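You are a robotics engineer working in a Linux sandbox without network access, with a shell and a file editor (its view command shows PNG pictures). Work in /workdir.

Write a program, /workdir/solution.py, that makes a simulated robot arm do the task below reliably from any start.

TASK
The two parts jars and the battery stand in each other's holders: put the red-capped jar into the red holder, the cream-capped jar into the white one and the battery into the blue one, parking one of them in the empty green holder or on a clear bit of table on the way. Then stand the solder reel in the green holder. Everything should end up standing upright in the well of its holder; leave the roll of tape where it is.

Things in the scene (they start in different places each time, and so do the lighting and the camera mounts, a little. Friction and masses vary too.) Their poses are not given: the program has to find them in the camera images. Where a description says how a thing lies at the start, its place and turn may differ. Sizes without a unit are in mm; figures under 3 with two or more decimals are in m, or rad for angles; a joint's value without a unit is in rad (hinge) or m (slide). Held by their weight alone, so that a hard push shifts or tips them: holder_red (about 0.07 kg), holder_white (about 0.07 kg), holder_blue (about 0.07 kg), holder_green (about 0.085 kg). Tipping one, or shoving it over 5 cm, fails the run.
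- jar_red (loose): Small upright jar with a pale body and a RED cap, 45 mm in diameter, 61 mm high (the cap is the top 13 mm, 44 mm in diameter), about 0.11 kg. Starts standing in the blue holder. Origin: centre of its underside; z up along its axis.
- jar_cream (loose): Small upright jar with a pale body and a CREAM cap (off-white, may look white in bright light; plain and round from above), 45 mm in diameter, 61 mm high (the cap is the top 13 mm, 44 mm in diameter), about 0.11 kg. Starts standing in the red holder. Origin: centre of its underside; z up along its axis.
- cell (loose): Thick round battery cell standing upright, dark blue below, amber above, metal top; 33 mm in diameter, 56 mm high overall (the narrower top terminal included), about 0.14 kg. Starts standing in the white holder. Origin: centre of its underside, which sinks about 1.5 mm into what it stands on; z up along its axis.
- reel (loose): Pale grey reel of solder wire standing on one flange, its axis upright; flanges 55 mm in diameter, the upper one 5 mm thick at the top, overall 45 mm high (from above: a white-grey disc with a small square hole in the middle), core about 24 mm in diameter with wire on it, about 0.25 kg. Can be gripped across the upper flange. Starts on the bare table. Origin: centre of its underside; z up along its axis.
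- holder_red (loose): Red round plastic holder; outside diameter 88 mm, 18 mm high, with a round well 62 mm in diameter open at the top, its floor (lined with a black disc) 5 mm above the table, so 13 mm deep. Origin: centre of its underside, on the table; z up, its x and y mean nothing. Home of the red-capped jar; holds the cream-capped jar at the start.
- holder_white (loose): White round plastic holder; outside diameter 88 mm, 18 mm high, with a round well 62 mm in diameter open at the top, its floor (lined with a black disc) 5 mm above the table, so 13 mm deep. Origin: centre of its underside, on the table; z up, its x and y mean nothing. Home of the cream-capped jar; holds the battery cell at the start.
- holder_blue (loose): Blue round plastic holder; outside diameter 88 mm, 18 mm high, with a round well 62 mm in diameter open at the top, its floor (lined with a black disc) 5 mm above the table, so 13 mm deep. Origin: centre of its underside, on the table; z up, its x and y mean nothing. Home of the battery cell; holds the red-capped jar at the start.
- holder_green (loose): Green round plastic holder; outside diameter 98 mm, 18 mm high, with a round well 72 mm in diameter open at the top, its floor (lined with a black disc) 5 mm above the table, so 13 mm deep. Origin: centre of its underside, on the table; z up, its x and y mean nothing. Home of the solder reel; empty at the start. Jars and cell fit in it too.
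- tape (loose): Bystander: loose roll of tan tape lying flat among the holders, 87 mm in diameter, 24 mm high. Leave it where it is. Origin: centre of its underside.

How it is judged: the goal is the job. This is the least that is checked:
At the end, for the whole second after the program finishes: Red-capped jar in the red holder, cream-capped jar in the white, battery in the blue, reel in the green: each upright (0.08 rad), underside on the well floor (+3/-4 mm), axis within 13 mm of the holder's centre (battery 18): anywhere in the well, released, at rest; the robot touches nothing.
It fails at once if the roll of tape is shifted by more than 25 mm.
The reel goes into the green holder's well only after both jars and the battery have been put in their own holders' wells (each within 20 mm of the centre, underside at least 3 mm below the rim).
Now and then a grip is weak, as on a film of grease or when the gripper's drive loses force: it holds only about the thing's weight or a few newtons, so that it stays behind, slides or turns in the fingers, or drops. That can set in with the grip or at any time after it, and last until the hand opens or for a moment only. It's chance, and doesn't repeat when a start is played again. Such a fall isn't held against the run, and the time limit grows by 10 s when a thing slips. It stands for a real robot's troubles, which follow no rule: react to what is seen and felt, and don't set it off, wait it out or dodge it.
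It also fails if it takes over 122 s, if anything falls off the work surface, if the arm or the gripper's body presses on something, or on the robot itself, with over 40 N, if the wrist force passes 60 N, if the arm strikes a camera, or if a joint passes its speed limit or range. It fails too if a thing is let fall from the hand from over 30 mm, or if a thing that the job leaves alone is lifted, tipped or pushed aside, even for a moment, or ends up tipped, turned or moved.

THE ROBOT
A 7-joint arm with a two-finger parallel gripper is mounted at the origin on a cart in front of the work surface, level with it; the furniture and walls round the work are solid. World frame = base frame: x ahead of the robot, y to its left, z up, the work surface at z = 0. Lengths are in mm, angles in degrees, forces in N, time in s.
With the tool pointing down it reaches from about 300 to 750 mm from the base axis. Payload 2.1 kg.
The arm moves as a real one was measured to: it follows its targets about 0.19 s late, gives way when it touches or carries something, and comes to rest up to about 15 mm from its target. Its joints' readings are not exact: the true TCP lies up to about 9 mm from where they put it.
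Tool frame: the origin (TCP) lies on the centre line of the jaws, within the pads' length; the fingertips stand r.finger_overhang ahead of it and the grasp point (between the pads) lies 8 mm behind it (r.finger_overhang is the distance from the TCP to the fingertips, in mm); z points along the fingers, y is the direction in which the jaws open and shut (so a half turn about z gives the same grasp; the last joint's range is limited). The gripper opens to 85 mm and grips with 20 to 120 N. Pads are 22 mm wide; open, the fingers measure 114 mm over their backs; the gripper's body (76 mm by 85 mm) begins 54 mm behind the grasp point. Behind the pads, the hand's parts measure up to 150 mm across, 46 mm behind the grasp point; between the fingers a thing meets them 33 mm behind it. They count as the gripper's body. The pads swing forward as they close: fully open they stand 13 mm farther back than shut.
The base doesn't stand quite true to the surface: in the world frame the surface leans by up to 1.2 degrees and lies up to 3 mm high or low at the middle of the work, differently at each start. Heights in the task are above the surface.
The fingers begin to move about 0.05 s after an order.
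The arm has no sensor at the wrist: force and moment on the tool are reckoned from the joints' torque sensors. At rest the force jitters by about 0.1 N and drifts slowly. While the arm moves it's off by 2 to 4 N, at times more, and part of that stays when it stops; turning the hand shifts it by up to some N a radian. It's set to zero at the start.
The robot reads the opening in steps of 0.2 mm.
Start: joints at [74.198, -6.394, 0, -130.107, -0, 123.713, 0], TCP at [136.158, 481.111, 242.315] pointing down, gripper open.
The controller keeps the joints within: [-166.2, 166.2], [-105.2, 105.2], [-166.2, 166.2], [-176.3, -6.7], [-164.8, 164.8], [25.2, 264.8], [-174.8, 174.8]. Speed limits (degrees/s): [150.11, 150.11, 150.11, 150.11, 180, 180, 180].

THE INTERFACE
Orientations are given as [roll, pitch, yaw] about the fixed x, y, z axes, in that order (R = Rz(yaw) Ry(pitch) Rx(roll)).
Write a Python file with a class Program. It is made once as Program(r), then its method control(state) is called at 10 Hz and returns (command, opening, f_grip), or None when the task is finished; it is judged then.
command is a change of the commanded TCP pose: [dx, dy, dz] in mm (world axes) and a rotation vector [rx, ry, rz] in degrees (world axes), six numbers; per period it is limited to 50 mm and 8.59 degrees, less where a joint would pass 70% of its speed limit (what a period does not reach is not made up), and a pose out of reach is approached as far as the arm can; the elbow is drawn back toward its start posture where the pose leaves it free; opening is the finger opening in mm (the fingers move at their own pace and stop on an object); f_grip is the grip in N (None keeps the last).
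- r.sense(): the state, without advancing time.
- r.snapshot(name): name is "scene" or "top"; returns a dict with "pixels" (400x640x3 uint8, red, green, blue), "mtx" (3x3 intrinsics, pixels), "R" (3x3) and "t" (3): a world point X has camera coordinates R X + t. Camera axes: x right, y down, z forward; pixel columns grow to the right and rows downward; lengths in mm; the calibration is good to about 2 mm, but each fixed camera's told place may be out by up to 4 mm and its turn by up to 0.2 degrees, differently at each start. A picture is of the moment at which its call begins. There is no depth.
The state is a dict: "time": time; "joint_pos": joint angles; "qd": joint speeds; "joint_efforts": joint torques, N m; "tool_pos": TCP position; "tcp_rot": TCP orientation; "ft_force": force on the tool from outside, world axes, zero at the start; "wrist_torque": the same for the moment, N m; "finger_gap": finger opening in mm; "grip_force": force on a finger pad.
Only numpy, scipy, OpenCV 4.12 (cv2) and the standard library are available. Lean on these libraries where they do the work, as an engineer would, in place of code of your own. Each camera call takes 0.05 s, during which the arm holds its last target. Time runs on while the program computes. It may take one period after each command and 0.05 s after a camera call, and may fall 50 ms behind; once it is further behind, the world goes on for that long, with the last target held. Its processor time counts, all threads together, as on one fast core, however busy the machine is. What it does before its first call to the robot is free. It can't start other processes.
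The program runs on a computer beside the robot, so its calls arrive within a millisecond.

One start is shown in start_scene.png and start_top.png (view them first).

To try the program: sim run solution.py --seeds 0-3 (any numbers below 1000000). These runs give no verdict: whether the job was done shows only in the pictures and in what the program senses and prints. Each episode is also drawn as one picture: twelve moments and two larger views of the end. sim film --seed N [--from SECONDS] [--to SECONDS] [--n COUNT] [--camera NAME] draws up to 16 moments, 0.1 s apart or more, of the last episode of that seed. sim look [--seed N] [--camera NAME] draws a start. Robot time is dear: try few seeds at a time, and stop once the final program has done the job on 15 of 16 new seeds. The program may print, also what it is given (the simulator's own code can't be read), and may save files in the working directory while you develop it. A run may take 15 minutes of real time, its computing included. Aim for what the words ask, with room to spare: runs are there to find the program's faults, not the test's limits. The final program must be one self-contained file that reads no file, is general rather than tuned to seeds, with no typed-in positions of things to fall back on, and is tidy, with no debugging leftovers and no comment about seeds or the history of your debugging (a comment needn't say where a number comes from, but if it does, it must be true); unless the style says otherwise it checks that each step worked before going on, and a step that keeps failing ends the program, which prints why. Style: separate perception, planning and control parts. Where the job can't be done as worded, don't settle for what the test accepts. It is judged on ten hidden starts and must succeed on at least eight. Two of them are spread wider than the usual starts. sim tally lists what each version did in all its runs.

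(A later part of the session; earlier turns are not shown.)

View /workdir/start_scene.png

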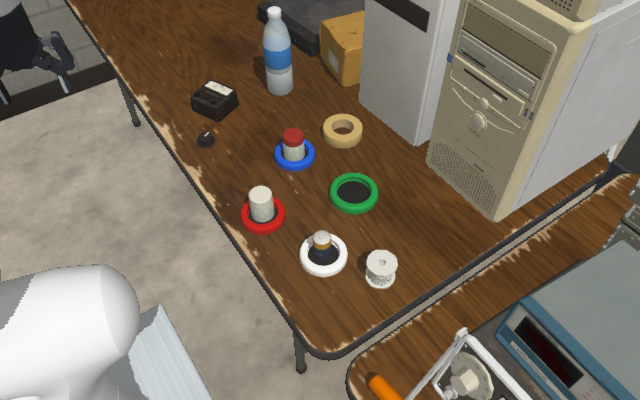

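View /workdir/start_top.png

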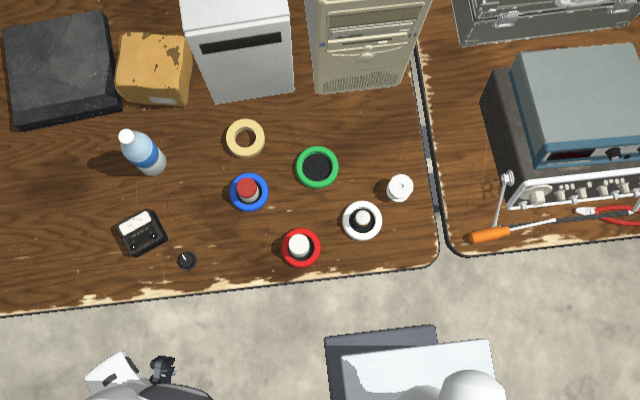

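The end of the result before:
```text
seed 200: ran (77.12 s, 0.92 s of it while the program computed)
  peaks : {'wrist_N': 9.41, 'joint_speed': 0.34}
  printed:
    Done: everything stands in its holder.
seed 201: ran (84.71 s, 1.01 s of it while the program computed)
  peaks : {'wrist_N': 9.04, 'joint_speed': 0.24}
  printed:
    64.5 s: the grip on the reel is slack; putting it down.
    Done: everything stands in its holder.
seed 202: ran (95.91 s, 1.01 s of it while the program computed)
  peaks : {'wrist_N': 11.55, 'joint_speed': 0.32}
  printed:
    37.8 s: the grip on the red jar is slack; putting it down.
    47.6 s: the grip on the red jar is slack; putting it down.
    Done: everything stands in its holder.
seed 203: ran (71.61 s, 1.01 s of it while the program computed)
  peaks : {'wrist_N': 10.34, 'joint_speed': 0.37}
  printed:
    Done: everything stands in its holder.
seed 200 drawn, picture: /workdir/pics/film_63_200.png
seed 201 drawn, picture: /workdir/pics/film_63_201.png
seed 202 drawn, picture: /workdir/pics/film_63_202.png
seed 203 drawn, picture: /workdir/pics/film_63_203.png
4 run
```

```bash
cd /workdir && md5sum solution.py && sim run solution.py --seeds 204-209 | sed 's/(forces smoothed.*limit)//'; ls -t pics | head -12
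```

```text
063247e099306ce223eb20d2e5a7ed0c  solution.py
seed 204: ran (76.1 s, 0.85 s of it while the program computed)
  peaks : {'wrist_N': 8.42, 'joint_speed': 0.31}
  printed:
    29.7 s: the grip on the cream jar is slack; putting it down.
    41.5 s: the grip on the red jar is slack; putting it down.
    Done: everything stands in its holder.
seed 205: ran (92.5 s, 0.8 s of it while the program computed)
  peaks : {'wrist_N': 8.39, 'joint_speed': 0.31}
  printed:
    12.3 s: the grip on the battery is slack; putting it down.
    72.1 s: the grip on the reel is slack; putting it down.
    Done: everything stands in its holder.
seed 206: ran (77.42 s, 0.97 s of it while the program computed)
  peaks : {'wrist_N': 8.76, 'joint_speed': 0.29}
  printed:
    Done: everything stands in its holder.
seed 207: ran (76.48 s, 0.78 s of it while the program computed)
  peaks : {'wrist_N': 7.59, 'joint_speed': 0.29}
  printed:
    Done: everything stands in its holder.
seed 208: ran (4.63 s, 0.43 s of it while the program computed)
  peaks : {'wrist_N': 17.08, 'joint_speed': 0.27}
  printed:
    Stopped: the hand ran into something.
seed 209: ran (88.31 s, 0.76 s of it while the program computed)
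  peaks : {'wrist_N': 7.95, 'joint_speed': 0.37}
  printed:
    23.9 s: the grip on the cream jar is slack; putting it down.
    43.3 s: the grip on the red jar is slack; putting it down.
    Done: everything stands in its holder.
seed 204 drawn, picture: /workdir/pics/film_69_204.png
seed 205 drawn, picture: /workdir/pics/film_69_205.png
seed 206 drawn, picture: /workdir/pics/film_69_206.png
seed 207 drawn, picture: /workdir/pics/film_69_207.png
seed 208 drawn, picture: /workdir/pics/film_69_208.png
seed 209 drawn, picture: /workdir/pics/film_69_209.png
6 run
film_69_209.png
film_69_208.png
film_69_207.png
film_69_206.png
film_69_205.png
film_69_204.png
film_63_203.png
film_63_202.png
film_63_201.png
film_63_200.png
film_59_105.png
film_59_104.png
```

View /workdir/pics/film_69_208.png

```bash
cd /workdir && cat dev/p3_plan.py dev/p4_ctl.py
```

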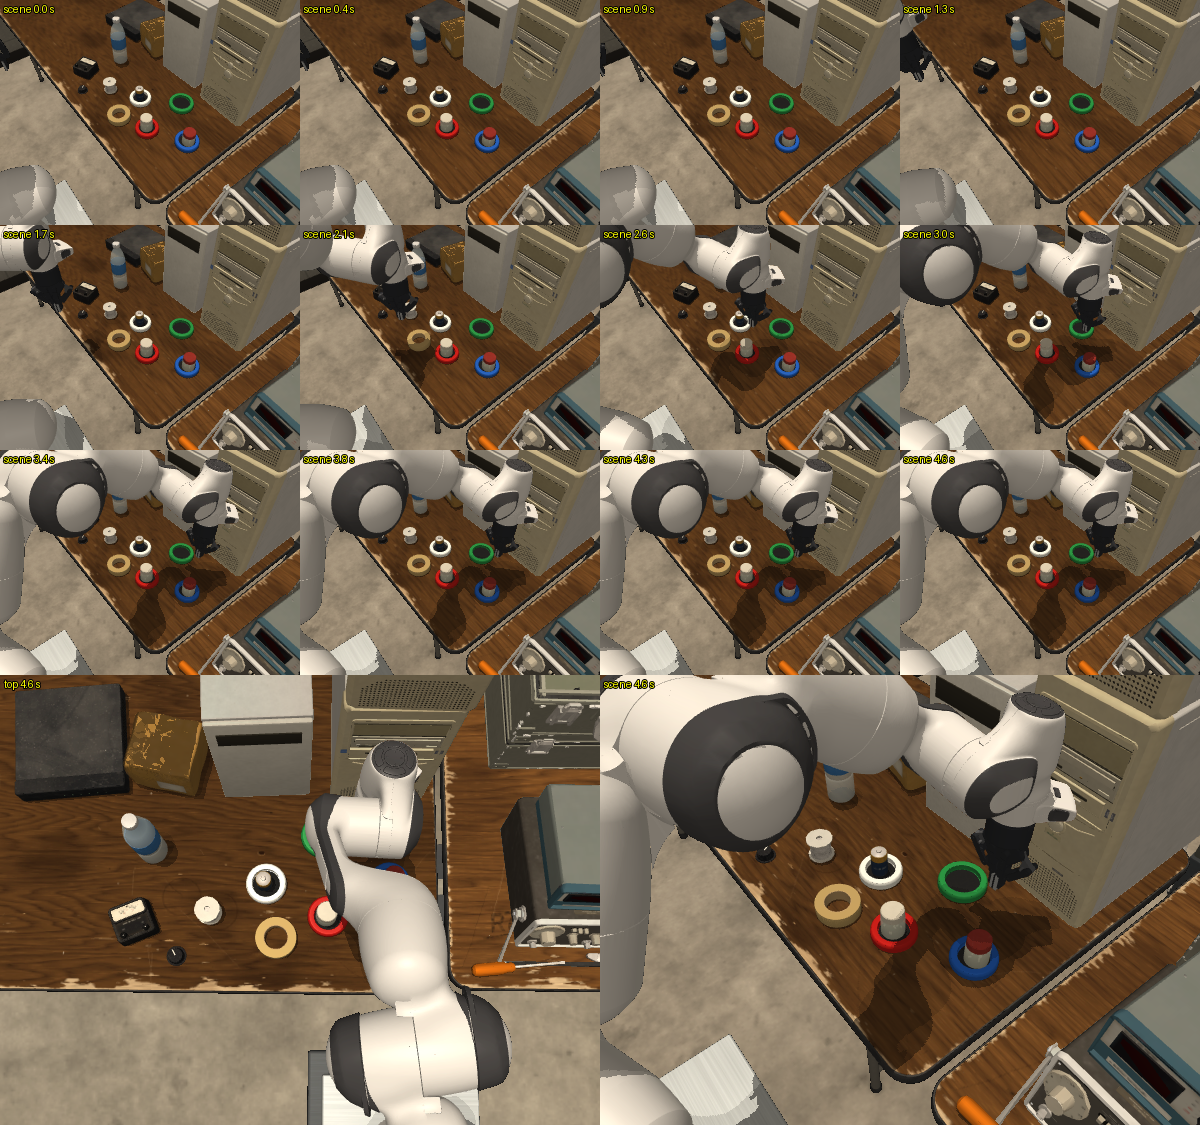

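```text
# ----------------------------------------------------------------------------------------------
# Planning
# ----------------------------------------------------------------------------------------------

GRASP_HEIGHT = 40.0             # the middle of the pads above a thing's underside
PAD_MIDDLE = 19.0               # the middle of the pads behind the fingertips
TRAVEL_HEIGHT = 82.0            # of the empty hand's tip above the table
CARRY_HEIGHT = 36.0             # least height of a carried thing's underside above the table
CARRY_MARGIN = 14.0             # kept between a carried thing and what it passes over
TURNING_HEIGHT = 90.0           # of the underside of a thing that is turned in the air
SHOULDER = np.array([0.0, 0.0, 333.0])
WRIST_TO_TIP, WRIST_OFFSET = 280.0, 88.0
MID_YAW = 25.0                  # the middle of the hand's range of yaw over the work
AWKWARD = 150.0                 # a posture that costs more than this is avoided if there is a way round

# Balls that cover the hand and wrist: x, y, z in the tool frame from the tip, and radius.
HAND_BALLS = np.array([[0, 44, -25, 14], [0, -44, -25, 14], [0, 56, -66, 22], [0, -56, -66, 22],
                       [0, 54, -95, 22], [0, -54, -95, 22], [0, 0, -108, 43], [0, 0, -150, 43],
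                       [0, 0, -195, 48], [44, 44, -200, 32], [0, 0, -280, 54], [0, 0, -325, 52]], float)

# Take `thing` with the hand turned to `take`; set it down as `goal` with the hand turned to `put`.
Move = namedtuple("Move", "thing goal take put cost")


def posture(yaw, tilt):
    """The tool pointing down, its fingers swung toward the heading `yaw` about the jaws' axis."""
    yaw, tilt = np.broadcast_arrays(yaw, tilt)
    return Rotation.from_euler("xyz", np.stack([np.full(yaw.shape, 180), -tilt, yaw], -1), degrees=True)


def wrapped(angle):
    return (angle + 180) % 360 - 180


def turning(start, end):
    """The orientation as a function of progress 0..1, by yaw and tilt so that the wrist never winds up."""
    a, b = (rot.as_euler("xyz", degrees=True) for rot in (start, end))
    for angles in (a, b):
        angles[0] %= 360
        angles[2] = wrapped(angles[2] - MID_YAW) + MID_YAW
    return lambda u: Rotation.from_euler("xyz", a + u * (b - a), degrees=True)


def ball_centres(tips, rots):
    return tips[..., None, :] + HAND_BALLS[:, :3] @ np.swapaxes(rots.as_matrix(), -1, -2)


class Planner:
    def __init__(self, world):
        self.world = world

    def next_move(self):
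        """The next move, or None when everything is home."""
        world, things = self.world, self.world.things
        astray = [name for name in HOME if world.holder_of(things[name]) != HOME[name]]
        if not astray:
            return None
        if astray != ["reel"]:
            astray = [name for name in astray if name != "reel"]
        for name in sorted(astray, key=lambda n: things[n].lean < UPRIGHT):
            if not set(self.blockers(HOME[name])) - {name}:
                return self.move_to(things[name], things[HOME[name]].base)
        blockers = [blocker for name in astray for blocker in self.blockers(HOME[name]) if blocker != name]
        name = min(blockers, key=lambda n: SHAPES[n].radius)
        spare = HOME["reel"]
        if name == "reel" or self.blockers(spare):
            return self.move_to(things[name], self.clear_spot(things[name].base, 70, name))
        return self.move_to(things[name], things[spare].base)

    def blockers(self, holder):
        """The names of the things that stand in a holder or lie over its well."""
        holder = self.world.things[holder]
        return [name for name in HOME for thing in [self.world.things[name]]
                if flat_distance(thing.centre, holder.base) < holder.shape.bore + thing.spread + 5]

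    def move_to(self, thing, point):
        """Stand the thing at a point; one lying awkwardly is first laid the right way on clear table."""
        goal = self.world.stood(thing.name, point)
        move = self.best_move(thing, goal)
        if move.cost < AWKWARD or thing.lean < 60:
            return move
        options = [(move.cost, move)]
        spots = [self.clear_spot(near, 70, thing.name) for near in (thing.centre, self.middle())]
        for spot, side, skew in product(spots, (-90, 90), (-30, 0, 30)):
            axis = heading(azimuth(spot) + side + skew)
            laid = Thing.centred(thing.name, spot + thing.shape.radius * UP, axis)
            first = self.best_move(thing, laid)
            options.append((first.cost + self.best_move(laid, goal).cost + AWKWARD / 2, first))
        return min(options, key=lambda option: option[0])[1]

    def best_move(self, thing, goal):
        """The cheapest pair of hand postures that carry the thing into the goal's pose."""
        all_yaws = MID_YAW + np.arange(-155, 156, 5.0)
        if thing.lean < UPRIGHT:
            options = [(all_yaws, tilt, all_yaws, tilt) for tilt in range(0, 21, 5)]
        else:
            options = []
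            for flip, sign in ((0, 1), (180, -1)):
                yaw = np.array([azimuth(thing.axis) + flip])
                put_yaws = all_yaws if goal.lean < UPRIGHT else np.array([azimuth(goal.axis) + flip])
                for tilt in range(-55, 56, 10):
                    put_tilt = tilt + sign * (thing.lean - goal.lean)
                    if abs(put_tilt) <= 56:
                        options.append((yaw, tilt, put_yaws, put_tilt))
        best = None
        for take_yaws, take_tilt, put_yaws, put_tilt in options:
            take_costs = self.posture_cost(thing, take_yaws, take_tilt)
            put_costs = self.posture_cost(goal, put_yaws, put_tilt)
            turns = np.abs(wrapped(take_yaws - azimuth(thing.base))[:, None]
                           - wrapped(put_yaws - azimuth(goal.base)))
            costs = take_costs[:, None] + put_costs + np.maximum(turns - 110, 0) ** 2 / 10
            i, j = np.unravel_index(costs.argmin(), costs.shape)
            if best is None or costs[i, j] < best.cost:
                best = Move(thing, goal, posture(take_yaws[i], take_tilt), posture(put_yaws[j], put_tilt),
                            costs[i, j])
        return best

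    def grasp_tip(self, thing, rot):
        """Where the hand's tip must be to hold the thing between the pads, clear of the table."""
        setback = pad_setback(2 * thing.shape.radius)
        along = np.interp(abs(rot.apply(UP) @ thing.axis), [0, .6], [thing.shape.height / 2, GRASP_HEIGHT])
        tip = thing.base + np.multiply.outer(along, thing.axis) + (PAD_MIDDLE + setback) * rot.apply(UP)
        lowest = self.world.table(tip) + 4 + PAD_HALF_WIDTH * np.abs(rot.as_matrix()[..., 2, 0])
        tip[..., 2] = np.maximum(tip[..., 2], lowest)
        return tip

    def clutter_room(self, centres):
        """The least distance between the hand's balls and the clutter."""
        return (self.world.clutter.distance(centres) - HAND_BALLS[:, 3]).min(axis=-1)

    def things_room(self, centres, name):
        """The least distance between the hand's balls and the things other than the named one."""
        room = np.full(centres.shape[:-1], np.inf)
        for other in self.world.others(name):
            beside = flat_distance(centres, other.centre) - other.spread
            above = centres[..., 2] - other.centre[2] - other.drop
            room = np.minimum(room, np.hypot(np.maximum(beside, 0), np.maximum(above, 0)))
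        return (room - HAND_BALLS[:, 3]).min(axis=-1)

    def posture_cost(self, thing, yaws, tilt):
        """Prefers room round the hand, easy reach, and the scene camera looking between the fingers."""
        rots = posture(yaws, tilt)
        tips, pointing = self.grasp_tip(thing, rots), rots.apply(UP)
        centres = ball_centres(tips, rots)
        arm = tips - WRIST_TO_TIP * pointing - SHOULDER
        outward = unit(arm - np.sum(arm * pointing, axis=-1, keepdims=True) * pointing)
        stretch = np.linalg.norm(arm - WRIST_OFFSET * outward, axis=-1)
        straight_wrist = np.degrees(np.arcsin(pointing @ heading(azimuth(thing.base))))
        twist = np.abs(wrapped(yaws - azimuth(thing.base)))
        askew = np.abs(wrapped(yaws - azimuth(thing.base - self.world.scene_eye)))
        return (np.maximum(30 - self.clutter_room(centres), 0) ** 2 / 6
                + np.maximum(12 - self.things_room(centres, thing.name), 0) ** 2 / 2
                + np.maximum(stretch - 630, 0) ** 2 / 50 + np.maximum(310 - stretch, 0) ** 2 / 30
                + np.maximum(twist - 120, 0) ** 2 / 5 + np.minimum(askew, 55) ** 2 / 100
                + np.maximum(straight_wrist - 22, 0) ** 2 / 3 + 20 * self.world.blind(tips, pointing)
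                + np.minimum(abs(tilt), 25) / 2 + np.maximum(abs(tilt) - 45, 0))

    def route(self, start, start_rot, tip, rot, load=None):
        """A gently bowed path for the hand's tip; with a load, it also avoids passing over things.

        Returns the path and the height above the table that the load's underside needs.
        """
        u = np.linspace(0, 1, 25)[:, None]
        bows = np.array(list(product(np.linspace(-.8, .8, 11), repeat=2)))
        bowing = (bows[:, :1, None] * (1 - u) + bows[:, 1:, None] * u) * 3 * u * (1 - u)
        paths = start + u * (tip - start) + bowing * np.cross(UP, tip - start)
        steps = np.linalg.norm(np.diff(paths, axis=1), axis=-1).mean(axis=1, keepdims=True)
        room = self.clutter_room(ball_centres(paths, turning(start_rot, rot)(u)))
        toll = 1 + np.maximum(25 - room, 0) ** 2 / 10
        toll += np.maximum(np.abs(flat_distance(paths, SHOULDER) - 560) - 170, 0) / 3
        heights = np.full(len(paths), CARRY_HEIGHT)
        if load is not None:
            spots = paths + (load.base - start)
            toll += 3 * ramp(self.world.clutter.distance(spots * [1, 1, 0]), 70, 30)
            toll += 5 * ramp(spots[..., 0] - AREA[0, 0], 70, 30)
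            for other in self.world.others(load.name):
                gap = flat_distance(spots, other.centre) - other.spread - load.spread
                top = other.centre[2] + other.drop - self.world.table(other.base)
                near = (gap < (FINGER_THICKNESS + 12 if top > 30 else 8)).any(axis=1)
                heights[near] = np.maximum(heights[near], top + CARRY_MARGIN)
                toll += 3 * ramp(gap, 15, -5)
        best = ((toll * steps).sum(axis=1) + 8 * heights).argmin()
        return paths[best], heights[best]

    def clear_spot(self, near, wanted, name=None):
        """A bare bit of table with `wanted` room all round, close to `near` if there is a choice."""
        grid = area_grid(8).reshape(-1, 3)
        room = np.minimum(self.world.clutter.distance(grid) - 20, grid[:, 0] - AREA[0, 0] - 20)
        for other in self.world.others(name):
            room = np.minimum(room, flat_distance(grid, other.centre) - other.spread)
        cost = (flat_distance(grid, near) + 12 * np.maximum(wanted - room, 0)
                + 5 * np.maximum(flat_distance(grid, SHOULDER) - 660, 0))
        return self.world.on_table(grid[cost.argmin()])

    def refuge(self, load, rot, move):
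        """The nearest place to put down a slipping load, and the hand's posture there."""
        places = [(move.goal, move.put)]
        if move.thing.lean < UPRIGHT:
            spot = self.clear_spot(load.base, load.shape.radius + 18, load.name)
            places += [(self.world.things[load.name], move.take), (Thing(load.name, spot), rot)]
        return min(places, key=lambda place: flat_distance(place[0].base, load.base))

    def touch_pose(self):
        """A bare spot amid the holders at which the scene camera sees the shut fingers side by side."""
        spot = self.clear_spot(self.middle(), 60)
        turns = np.arange(-30, 31, 5.0)
        rots = posture(azimuth(spot - self.world.scene_eye) + turns, 0)
        room = self.clutter_room(ball_centres(spot, rots))
        return spot, rots[(np.minimum(room, 30) - np.abs(turns) / 5).argmax()]

    def middle(self):
        return np.mean([self.world.things[name].base for name in HOLDERS], axis=0)


# ----------------------------------------------------------------------------------------------
# Control
# ----------------------------------------------------------------------------------------------

PERIOD = 0.1
GRIP_FORCE = 60.0
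SLACK_FORCE = 35.0              # a pad force below this means that the grip has gone slack
CONTACT_FORCE = 4.0
BUMP_FORCE = 15.0
SLIDE = 6.0                     # a load that appears to sink by this much is sliding ...
DRIFT = 0.018                   # ... after allowing for the readings' drift per mm carried
EMPTY_GAP = 20.0                # fingers that close further than this hold nothing
HOVER = RIM - FLOOR + 8         # height above its goal at which a load is lined up
OVERTRAVEL = 6.0                # how far below the expected contact a load is still lowered
ON_RIM = 10.0                   # a load that stops this far short of a well's floor is on the rim
LAST_SURVEY = 115.0             # s; any later, a closing look would overrun the time allowed
MAX_TRIES = 6


class Arm:
    """Makes the hand follow a goal pose in spite of the arm's lag, sag and friction.

    Its motions are generators that yield once per control period.
    """
    LAG = np.array([.1, .3, .35, .2, .05])      # weights of the last commands in the present pose
    MAX_BIAS = np.array([70, 70, 70, 20, 20, 20])

    def __init__(self, robot):
        self.overhang = robot.finger_overhang
        self.offset = np.zeros(3)               # from the arm's readings to the cameras' frame
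        self.read(robot.sense())
        self.tip, self.rot = self.hand.tip, self.hand.rot
        self.opening = MAX_OPENING
        self.sent = deque([(self.tcp, self.rot)] * len(self.LAG), maxlen=len(self.LAG))
        self.bias = np.zeros(6)
        self.frozen = 0                         # periods for which the bias stays as it is

    def read(self, state):
        self.state = state
        self.tcp = np.array(state["tool_pos"])
        self.force = np.array(state["ft_force"])
        self.slack = state["grip_force"] < SLACK_FORCE
        rot = Rotation.from_euler("xyz", state["tcp_rot"], degrees=True)
        self.hand = Hand(self.tcp + self.overhang * rot.apply(UP) + self.offset, rot, state["finger_gap"])

    def command(self):
        """The step to the goal pose, plus what the arm has lately fallen short of its commands."""
        short = self.LAG @ [np.r_[p - self.tcp, (r * self.hand.rot.inv()).as_rotvec(degrees=True)]
                            for p, r in self.sent]
        speed = np.linalg.norm(self.sent[0][0] - self.sent[-1][0]) / (PERIOD * (len(self.LAG) - 1))
        if self.frozen:
            self.frozen -= 1
        else:
            self.bias = np.clip(self.bias + (short - self.bias) * 0.7 / (1 + speed / 150),
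                                -self.MAX_BIAS, self.MAX_BIAS)
        position = self.tip - self.offset - self.overhang * self.rot.apply(UP) + self.bias[:3]
< truncated lines 271-326 >
...m(self.hand.tip - self.tip) > 20:
            raise Mishap("the arm does not reach its goal")

    def feel_down(self, level, slow_from, overtravel=0.0):
        """Lower the hand until it meets something (True) or its tip is down at `level` (False).

        The overtravel beyond that is used only while the grip is firm enough for contact to be felt.
        """
        forces = deque([self.force[2]] * 6, maxlen=16)
        biases = deque([self.bias], maxlen=5)
        speed, touched = 0.0, False
        for _ in self.wait(8):
            lowest = level if self.slack else level - overtravel
            touched = self.force[2] - np.median(forces) > CONTACT_FORCE
            if touched or self.hand.tip[2] < lowest + 1:
                break
            forces.append(self.force[2])
            biases.append(self.bias)
            speed = min(speed + 15, 50 if self.tip[2] > slow_from else 20)
            if flat_distance(self.hand.tip, self.tip) > 3:
                speed = min(speed, 10)
            self.tip = np.r_[self.tip[:2], max(self.tip[2] - speed * PERIOD, lowest - 3)]
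            yield
        self.tip = np.r_[self.tip[:2], self.hand.tip[2]]
        if touched:
            # Take back what the bias gathered while pressing, or the hand would lurch on letting go.
            log('  contact', self.force[2] - np.median(forces), self.hand.tip - self.tip, biases[0][2] - self.bias[2])
            self.bias, self.frozen = np.r_[self.bias[:2], biases[0][2], self.bias[3:]], len(self.LAG)
        return touched

    def fingers(self, opening):
        """Move the fingers and wait for them to stop."""
        self.opening = opening
        yield
        for _ in range(12):
            before = self.hand.gap
            yield
            if abs(self.hand.gap - before) < 0.5:
                break


def watched(motion, check):
    """Run a motion, calling `check` after each period; returns the motion's result."""
    while True:
        try:
            next(motion)
        except StopIteration as end:
            return end.value
        yield
        check()


class Load:
    """The thing in the fingers, and the watch kept on it."""

    def __init__(self, thing, arm, world):
        self.arm, self.world = arm, world
        self.grip_gap, self.taken_at = arm.hand.gap, arm.hand.tip
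        self.upright = thing.lean < UPRIGHT
        self.lift = 0.0             # how far above its reckoned place it last appeared
        self.sunk = 0.0             # how far it is reckoned to have slid down
        self.slipped = False
        self.place_in_hand(thing)

    def place_in_hand(self, thing):
        hand = self.arm.hand
        back = hand.rot.inv()
        self.local = Thing(thing.name, back.apply(thing.base - hand.tip), back.apply(thing.axis))

    def at(self, tip, rot):
        return Thing(self.local.name, tip + rot.apply(self.local.base), rot.apply(self.local.axis))

    @property
    def thing(self):
        return self.at(self.arm.hand.tip, self.arm.hand.rot)

    def tip_for(self, goal, rot):
        """Where the hand's tip must be for the load to rest where `goal` does."""
        held = self.at(np.zeros(3), rot)
        if goal.lean < UPRIGHT:
            return goal.base - held.base
        return goal.centre - held.centre + (held.drop - goal.drop) * UP

    def feel(self):
        if self.arm.hand.gap < min(self.grip_gap, 2 * self.local.shape.radius) - 10:
            raise Mishap(f"the {self.local.name} fell out of the fingers")

    def look(self):
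        """Follow the load in the scene camera."""
        self.feel()
        thing = self.thing
        shift = self.world.sight_load(thing.moved(self.lift * UP), self.arm.hand,
                                      (14, 32) if self.upright else ())
        if shift is not None:
            self.lift += shift[2]
            self.place_in_hand(thing.moved(shift * [.5, .5, 0]))

    @property
    def has_slid(self):
        """Whether it has sunk by more than the arm's readings can have drifted on the way."""
        carried = flat_distance(self.arm.hand.tip, self.taken_at)
        return self.upright and -self.lift > SLIDE + DRIFT * carried

    def check_grip(self):
        """Raise if the load has fallen or the grip has gone slack."""
        self.feel()
        if self.arm.slack:
            raise Slip(f"the grip on the {self.local.name} is slack")

    def check(self):
        """Raise if the load has fallen, or is sliding, or if the grip has gone slack."""
        log('   g', self.arm.hand.gap, self.arm.state['grip_force'], self.arm.force, self.lift)
        self.look()
        if self.has_slid:
            raise Slip(f"the {self.local.name} slides in the fingers")
        self.check_grip()

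    def update(self, slipping):
        """Move the load's reckoned place onto its line of sight: straight down if it is slipping."""
        shift = self.lift * UP
        if slipping:
            self.slipped = True
            self.sunk -= self.lift
        else:
            sight = unit(self.world.scene_eye - self.thing.base)
            shift -= (shift @ sight) * sight
        self.place_in_hand(self.thing.moved(shift))
        self.lift = 0.0


class Program:
    def __init__(self, robot):
        self.robot = robot
        self.arm = Arm(robot)
        self.lookout = self.arm.hand        # the start pose, from which the arm hides nothing
        self.surveyed = False               # whether both cameras have seen things since the last move
        self.job = self.run()

    def control(self, state):
        self.arm.read(state)
        try:
            next(self.job)
        except StopIteration:
            return None
        except (Failure, Mishap) as reason:
            print(f"Stopped: {reason}.")
            return None
        return self.arm.command(), self.arm.opening, GRIP_FORCE

    def run(self):
        self.world = World(self.robot)
        self.planner = Planner(self.world)
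        yield from self.locate_hand()
        tries = Counter()
        while True:
            move = self.planner.next_move()
            if move is None and (self.surveyed or self.arm.state["time"] > LAST_SURVEY):
                break
            # Both cameras confirm the finished job, and the place of a fallen thing, which may roll.
            if not self.surveyed and (move is None or move.thing.lean > UPRIGHT):
                yield from self.survey()
                continue
            name = move.thing.name
            tries[name] += 1
            if tries[name] > MAX_TRIES:
                raise Failure(f"the {name} is still not home after {MAX_TRIES} tries")
            try:
                self.surveyed = False
                yield from self.transfer(move)
            except Mishap as mishap:
                print(f"{self.arm.state['time']:.1f} s: {mishap}; looking again.")
                log('MISHAP', mishap)
                yield from self.recover(name)
        print("Done: everything stands in its holder.")

    def travel(self, tip, rot):
        """Take the empty hand to a pose above the things."""
        path, _ = self.planner.route(self.arm.tip, self.arm.rot, tip, rot)
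        yield from self.arm.glide(path, rot, speed=380, accel=800)
        yield from self.arm.settle(4)

    def above(self, point):
        return self.world.on_table(point) + TRAVEL_HEIGHT * UP

    def rise(self):
        tip = self.above(self.arm.tip)
        yield from self.arm.glide(tip if tip[2] > self.arm.tip[2] else self.arm.tip)
        yield from self.arm.settle(10)

    def survey(self, lost=None):
        yield from self.travel(self.lookout.tip, self.lookout.rot)
        self.world.survey(lost)
        self.surveyed = True

    def locate_hand(self):
        """Touch the table with shut fingers and see where they are, to correct the arm's readings."""
        arm, world = self.arm, self.world
        spot, rot = self.planner.touch_pose()
        arm.opening = 0.0
        yield from self.travel(self.above(spot), rot)
        yield from arm.glide(spot + 30 * UP)
        if not (yield from arm.feel_down(spot[2] - 25, spot[2] + 20)):
            raise Failure("the table is not where the cameras show it")
        yield from arm.wait(.2)
        arm.shift_frame((world.table(arm.hand.tip) - arm.hand.tip[2]) * UP)
        shift = world.find_fingertips(arm.hand)
        if shift is None:
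            print("The fingertips cannot be made out; relying on the arm's readings sideways.")
        else:
            arm.shift_frame(shift)
        log('offset', spot, arm.offset)
        yield from self.rise()

    def transfer(self, move):
        """Carry out one move; a load that slips is put down at once, to be taken afresh."""
        log('MOVE', move.thing.name, move.thing.base, move.goal.base, move.take.as_euler('xyz', degrees=True)[1:], move.put.as_euler('xyz', degrees=True)[1:], move.cost)
        load = yield from self.take(move.thing, move.take)
        goal = move.goal
        try:
            yield from self.carry(load, move)
        except Slip as slip:
            print(f"{self.arm.state['time']:.1f} s: {slip}; putting it down.")
            log('SLIP', slip)
            goal = yield from self.rescue(load, move)
        yield from self.put(load, goal)

    def take(self, thing, rot):
        """Grip a thing and see where it then is; returns it as a load."""
        arm = self.arm
        width = 2 * thing.shape.radius
        arm.opening = min(width + (34 if thing.lean < 60 else 22), MAX_OPENING)
        tip = self.planner.grasp_tip(thing, rot)
        yield from self.travel(self.above(tip), rot)
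        if thing.lean < UPRIGHT:
            yield from arm.glide(tip, accel=300)
            yield from arm.settle(1.5, .8)
        elif (yield from arm.feel_down(tip[2], tip[2] + 25)):
            yield from arm.glide(arm.tip + (pad_setback(arm.opening) + 1) * UP)
        yield from arm.fingers(0)
        log('gap', arm.hand.gap, arm.state['grip_force'])
        if not width - 13 < arm.hand.gap < width + 6:
            raise Mishap(f"the fingers did not close on the {thing.name}")
        jaws = unit(arm.hand.rot.apply([0, 1, 0]) * [1, 1, 0])
        between = thing.moved(jaws * (jaws @ (arm.hand.tip - thing.centre)))
        seen = self.world.sight_resting(between, arm.hand, 8, [jaws]) or between
        self.world.things[thing.name] = seen
        return Load(seen, arm, self.world)

    def carry(self, load, move):
        """Lift the load and bring it over its goal, watching it all the way."""
        arm, world = self.arm, self.world
        load.check()
        end = load.tip_for(move.goal, move.put)
        path, height = self.planner.route(arm.tip, arm.rot, end, move.put, load.thing)
        if max(move.thing.lean, move.goal.lean) > UPRIGHT:
            height = TURNING_HEIGHT
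        path[:, 2] = world.table(path) + height + end[2] - (move.goal.centre[2] - move.goal.drop)
        log('height', height)
        watch = load.check if load.upright else load.check_grip
        yield from watched(arm.glide(path[0], accel=400), watch)
        yield from watched(arm.settle(8), watch)
        yield from watched(arm.glide(path, move.put, speed=330, accel=700), watch)
        yield from watched(arm.settle(8, .4), load.check)
        # Friction throws the hand sideways as the joints reverse, so that is got over above the rim.
        yield from watched(arm.glide(load.tip_for(move.goal, move.put) + HOVER * UP), load.check)
        yield from watched(arm.settle(2, 1.0), load.check)
        log('lift', load.lift)
        load.update(slipping=False)

    def rescue(self, load, move):
        """Bring a slipping load over the nearest safe place; returns that place."""
        arm = self.arm
        load.update(slipping=True)
        place, rot = self.planner.refuge(load.at(arm.tip, arm.rot), arm.rot, move)
        tip = load.tip_for(place, rot)
        log('refuge', place.base, tip - arm.tip)
        if flat_distance(tip, arm.tip) > 6 or not load.upright:
            tip[2] = max(arm.tip[2], tip[2] + RIM + 6)
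            yield from watched(arm.glide([np.r_[arm.tip[:2], tip[2]], tip], rot), load.feel)
        else:
            arm.tip = np.r_[arm.tip[:2], min(arm.tip[2], arm.hand.tip[2])]
        yield from watched(arm.settle(5, .5), load.feel)
        load.look()
        load.update(slipping=True)
        return place

    def put(self, load, goal):
        """Lower the load until it rests, let go, and see that it stands where it should."""
        arm, world = self.arm, self.world
        for attempt in range(3):
            tip = load.tip_for(goal, arm.rot)
            yield from arm.glide(np.r_[tip[:2], arm.tip[2]])
            descent = arm.feel_down(tip[2] - max(load.sunk, 0), tip[2] + 20, 0 if load.slipped else OVERTRAVEL)
            touched = yield from watched(descent, load.feel)
            short = arm.hand.tip[2] - tip[2]
            log('down', touched, arm.hand.tip - tip, arm.force, load.lift)
            if not touched or short < ON_RIM or load.slipped or not world.well_around(goal):
                break
            if attempt == 2:
                raise Mishap(f"the {goal.name} does not go into the well")
            # It has stopped short, on the rim: at that known height, see where it is and aim again.
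            on_rim = load.thing
            on_rim.base[2] = goal.base[2] + RIM - FLOOR
            load.place_in_hand(world.sight_resting(on_rim, arm.hand, 14) or on_rim)
            above = load.tip_for(goal, arm.rot) + HOVER * UP
            yield from arm.glide([arm.tip + 14 * UP, above + 8 * UP, above], accel=200)
            yield from arm.settle(2)
        yield from self.let_go(close_to_rim=load.slipped or not touched)
        seen = world.sight_resting(goal, arm.hand, 16) if goal.lean < UPRIGHT else None
        if seen is None or world.holder_of(seen) != world.holder_of(goal):
            world.things[goal.name] = goal
            yield from self.survey(lost=goal.name)
        else:
            world.things[goal.name] = seen

    def let_go(self, close_to_rim=True):
        """Open the fingers gently and rise.  Close to a rim they come up before they open wide."""
        arm = self.arm
        if arm.opening == 0 and arm.hand.gap > EMPTY_GAP:
            gap = arm.hand.gap
            for slack in (1, 2, 4, 8):
                arm.opening = gap + slack
                yield
            if close_to_rim:
                yield from arm.glide(arm.tip + 8 * UP)
                yield from arm.wait(.2)
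            yield from arm.fingers(min(gap + 28, MAX_OPENING))
        yield from self.rise()

    def recover(self, name):
        """After a mishap, lower whatever is still in the fingers, let go, and look for it."""
        arm = self.arm
        if arm.opening == 0 and arm.hand.gap > EMPTY_GAP:
            yield from arm.feel_down(self.world.table(arm.tip) + RIM + 4, arm.tip[2] - 30)
        yield from self.let_go()
        yield from self.survey(lost=name)
```

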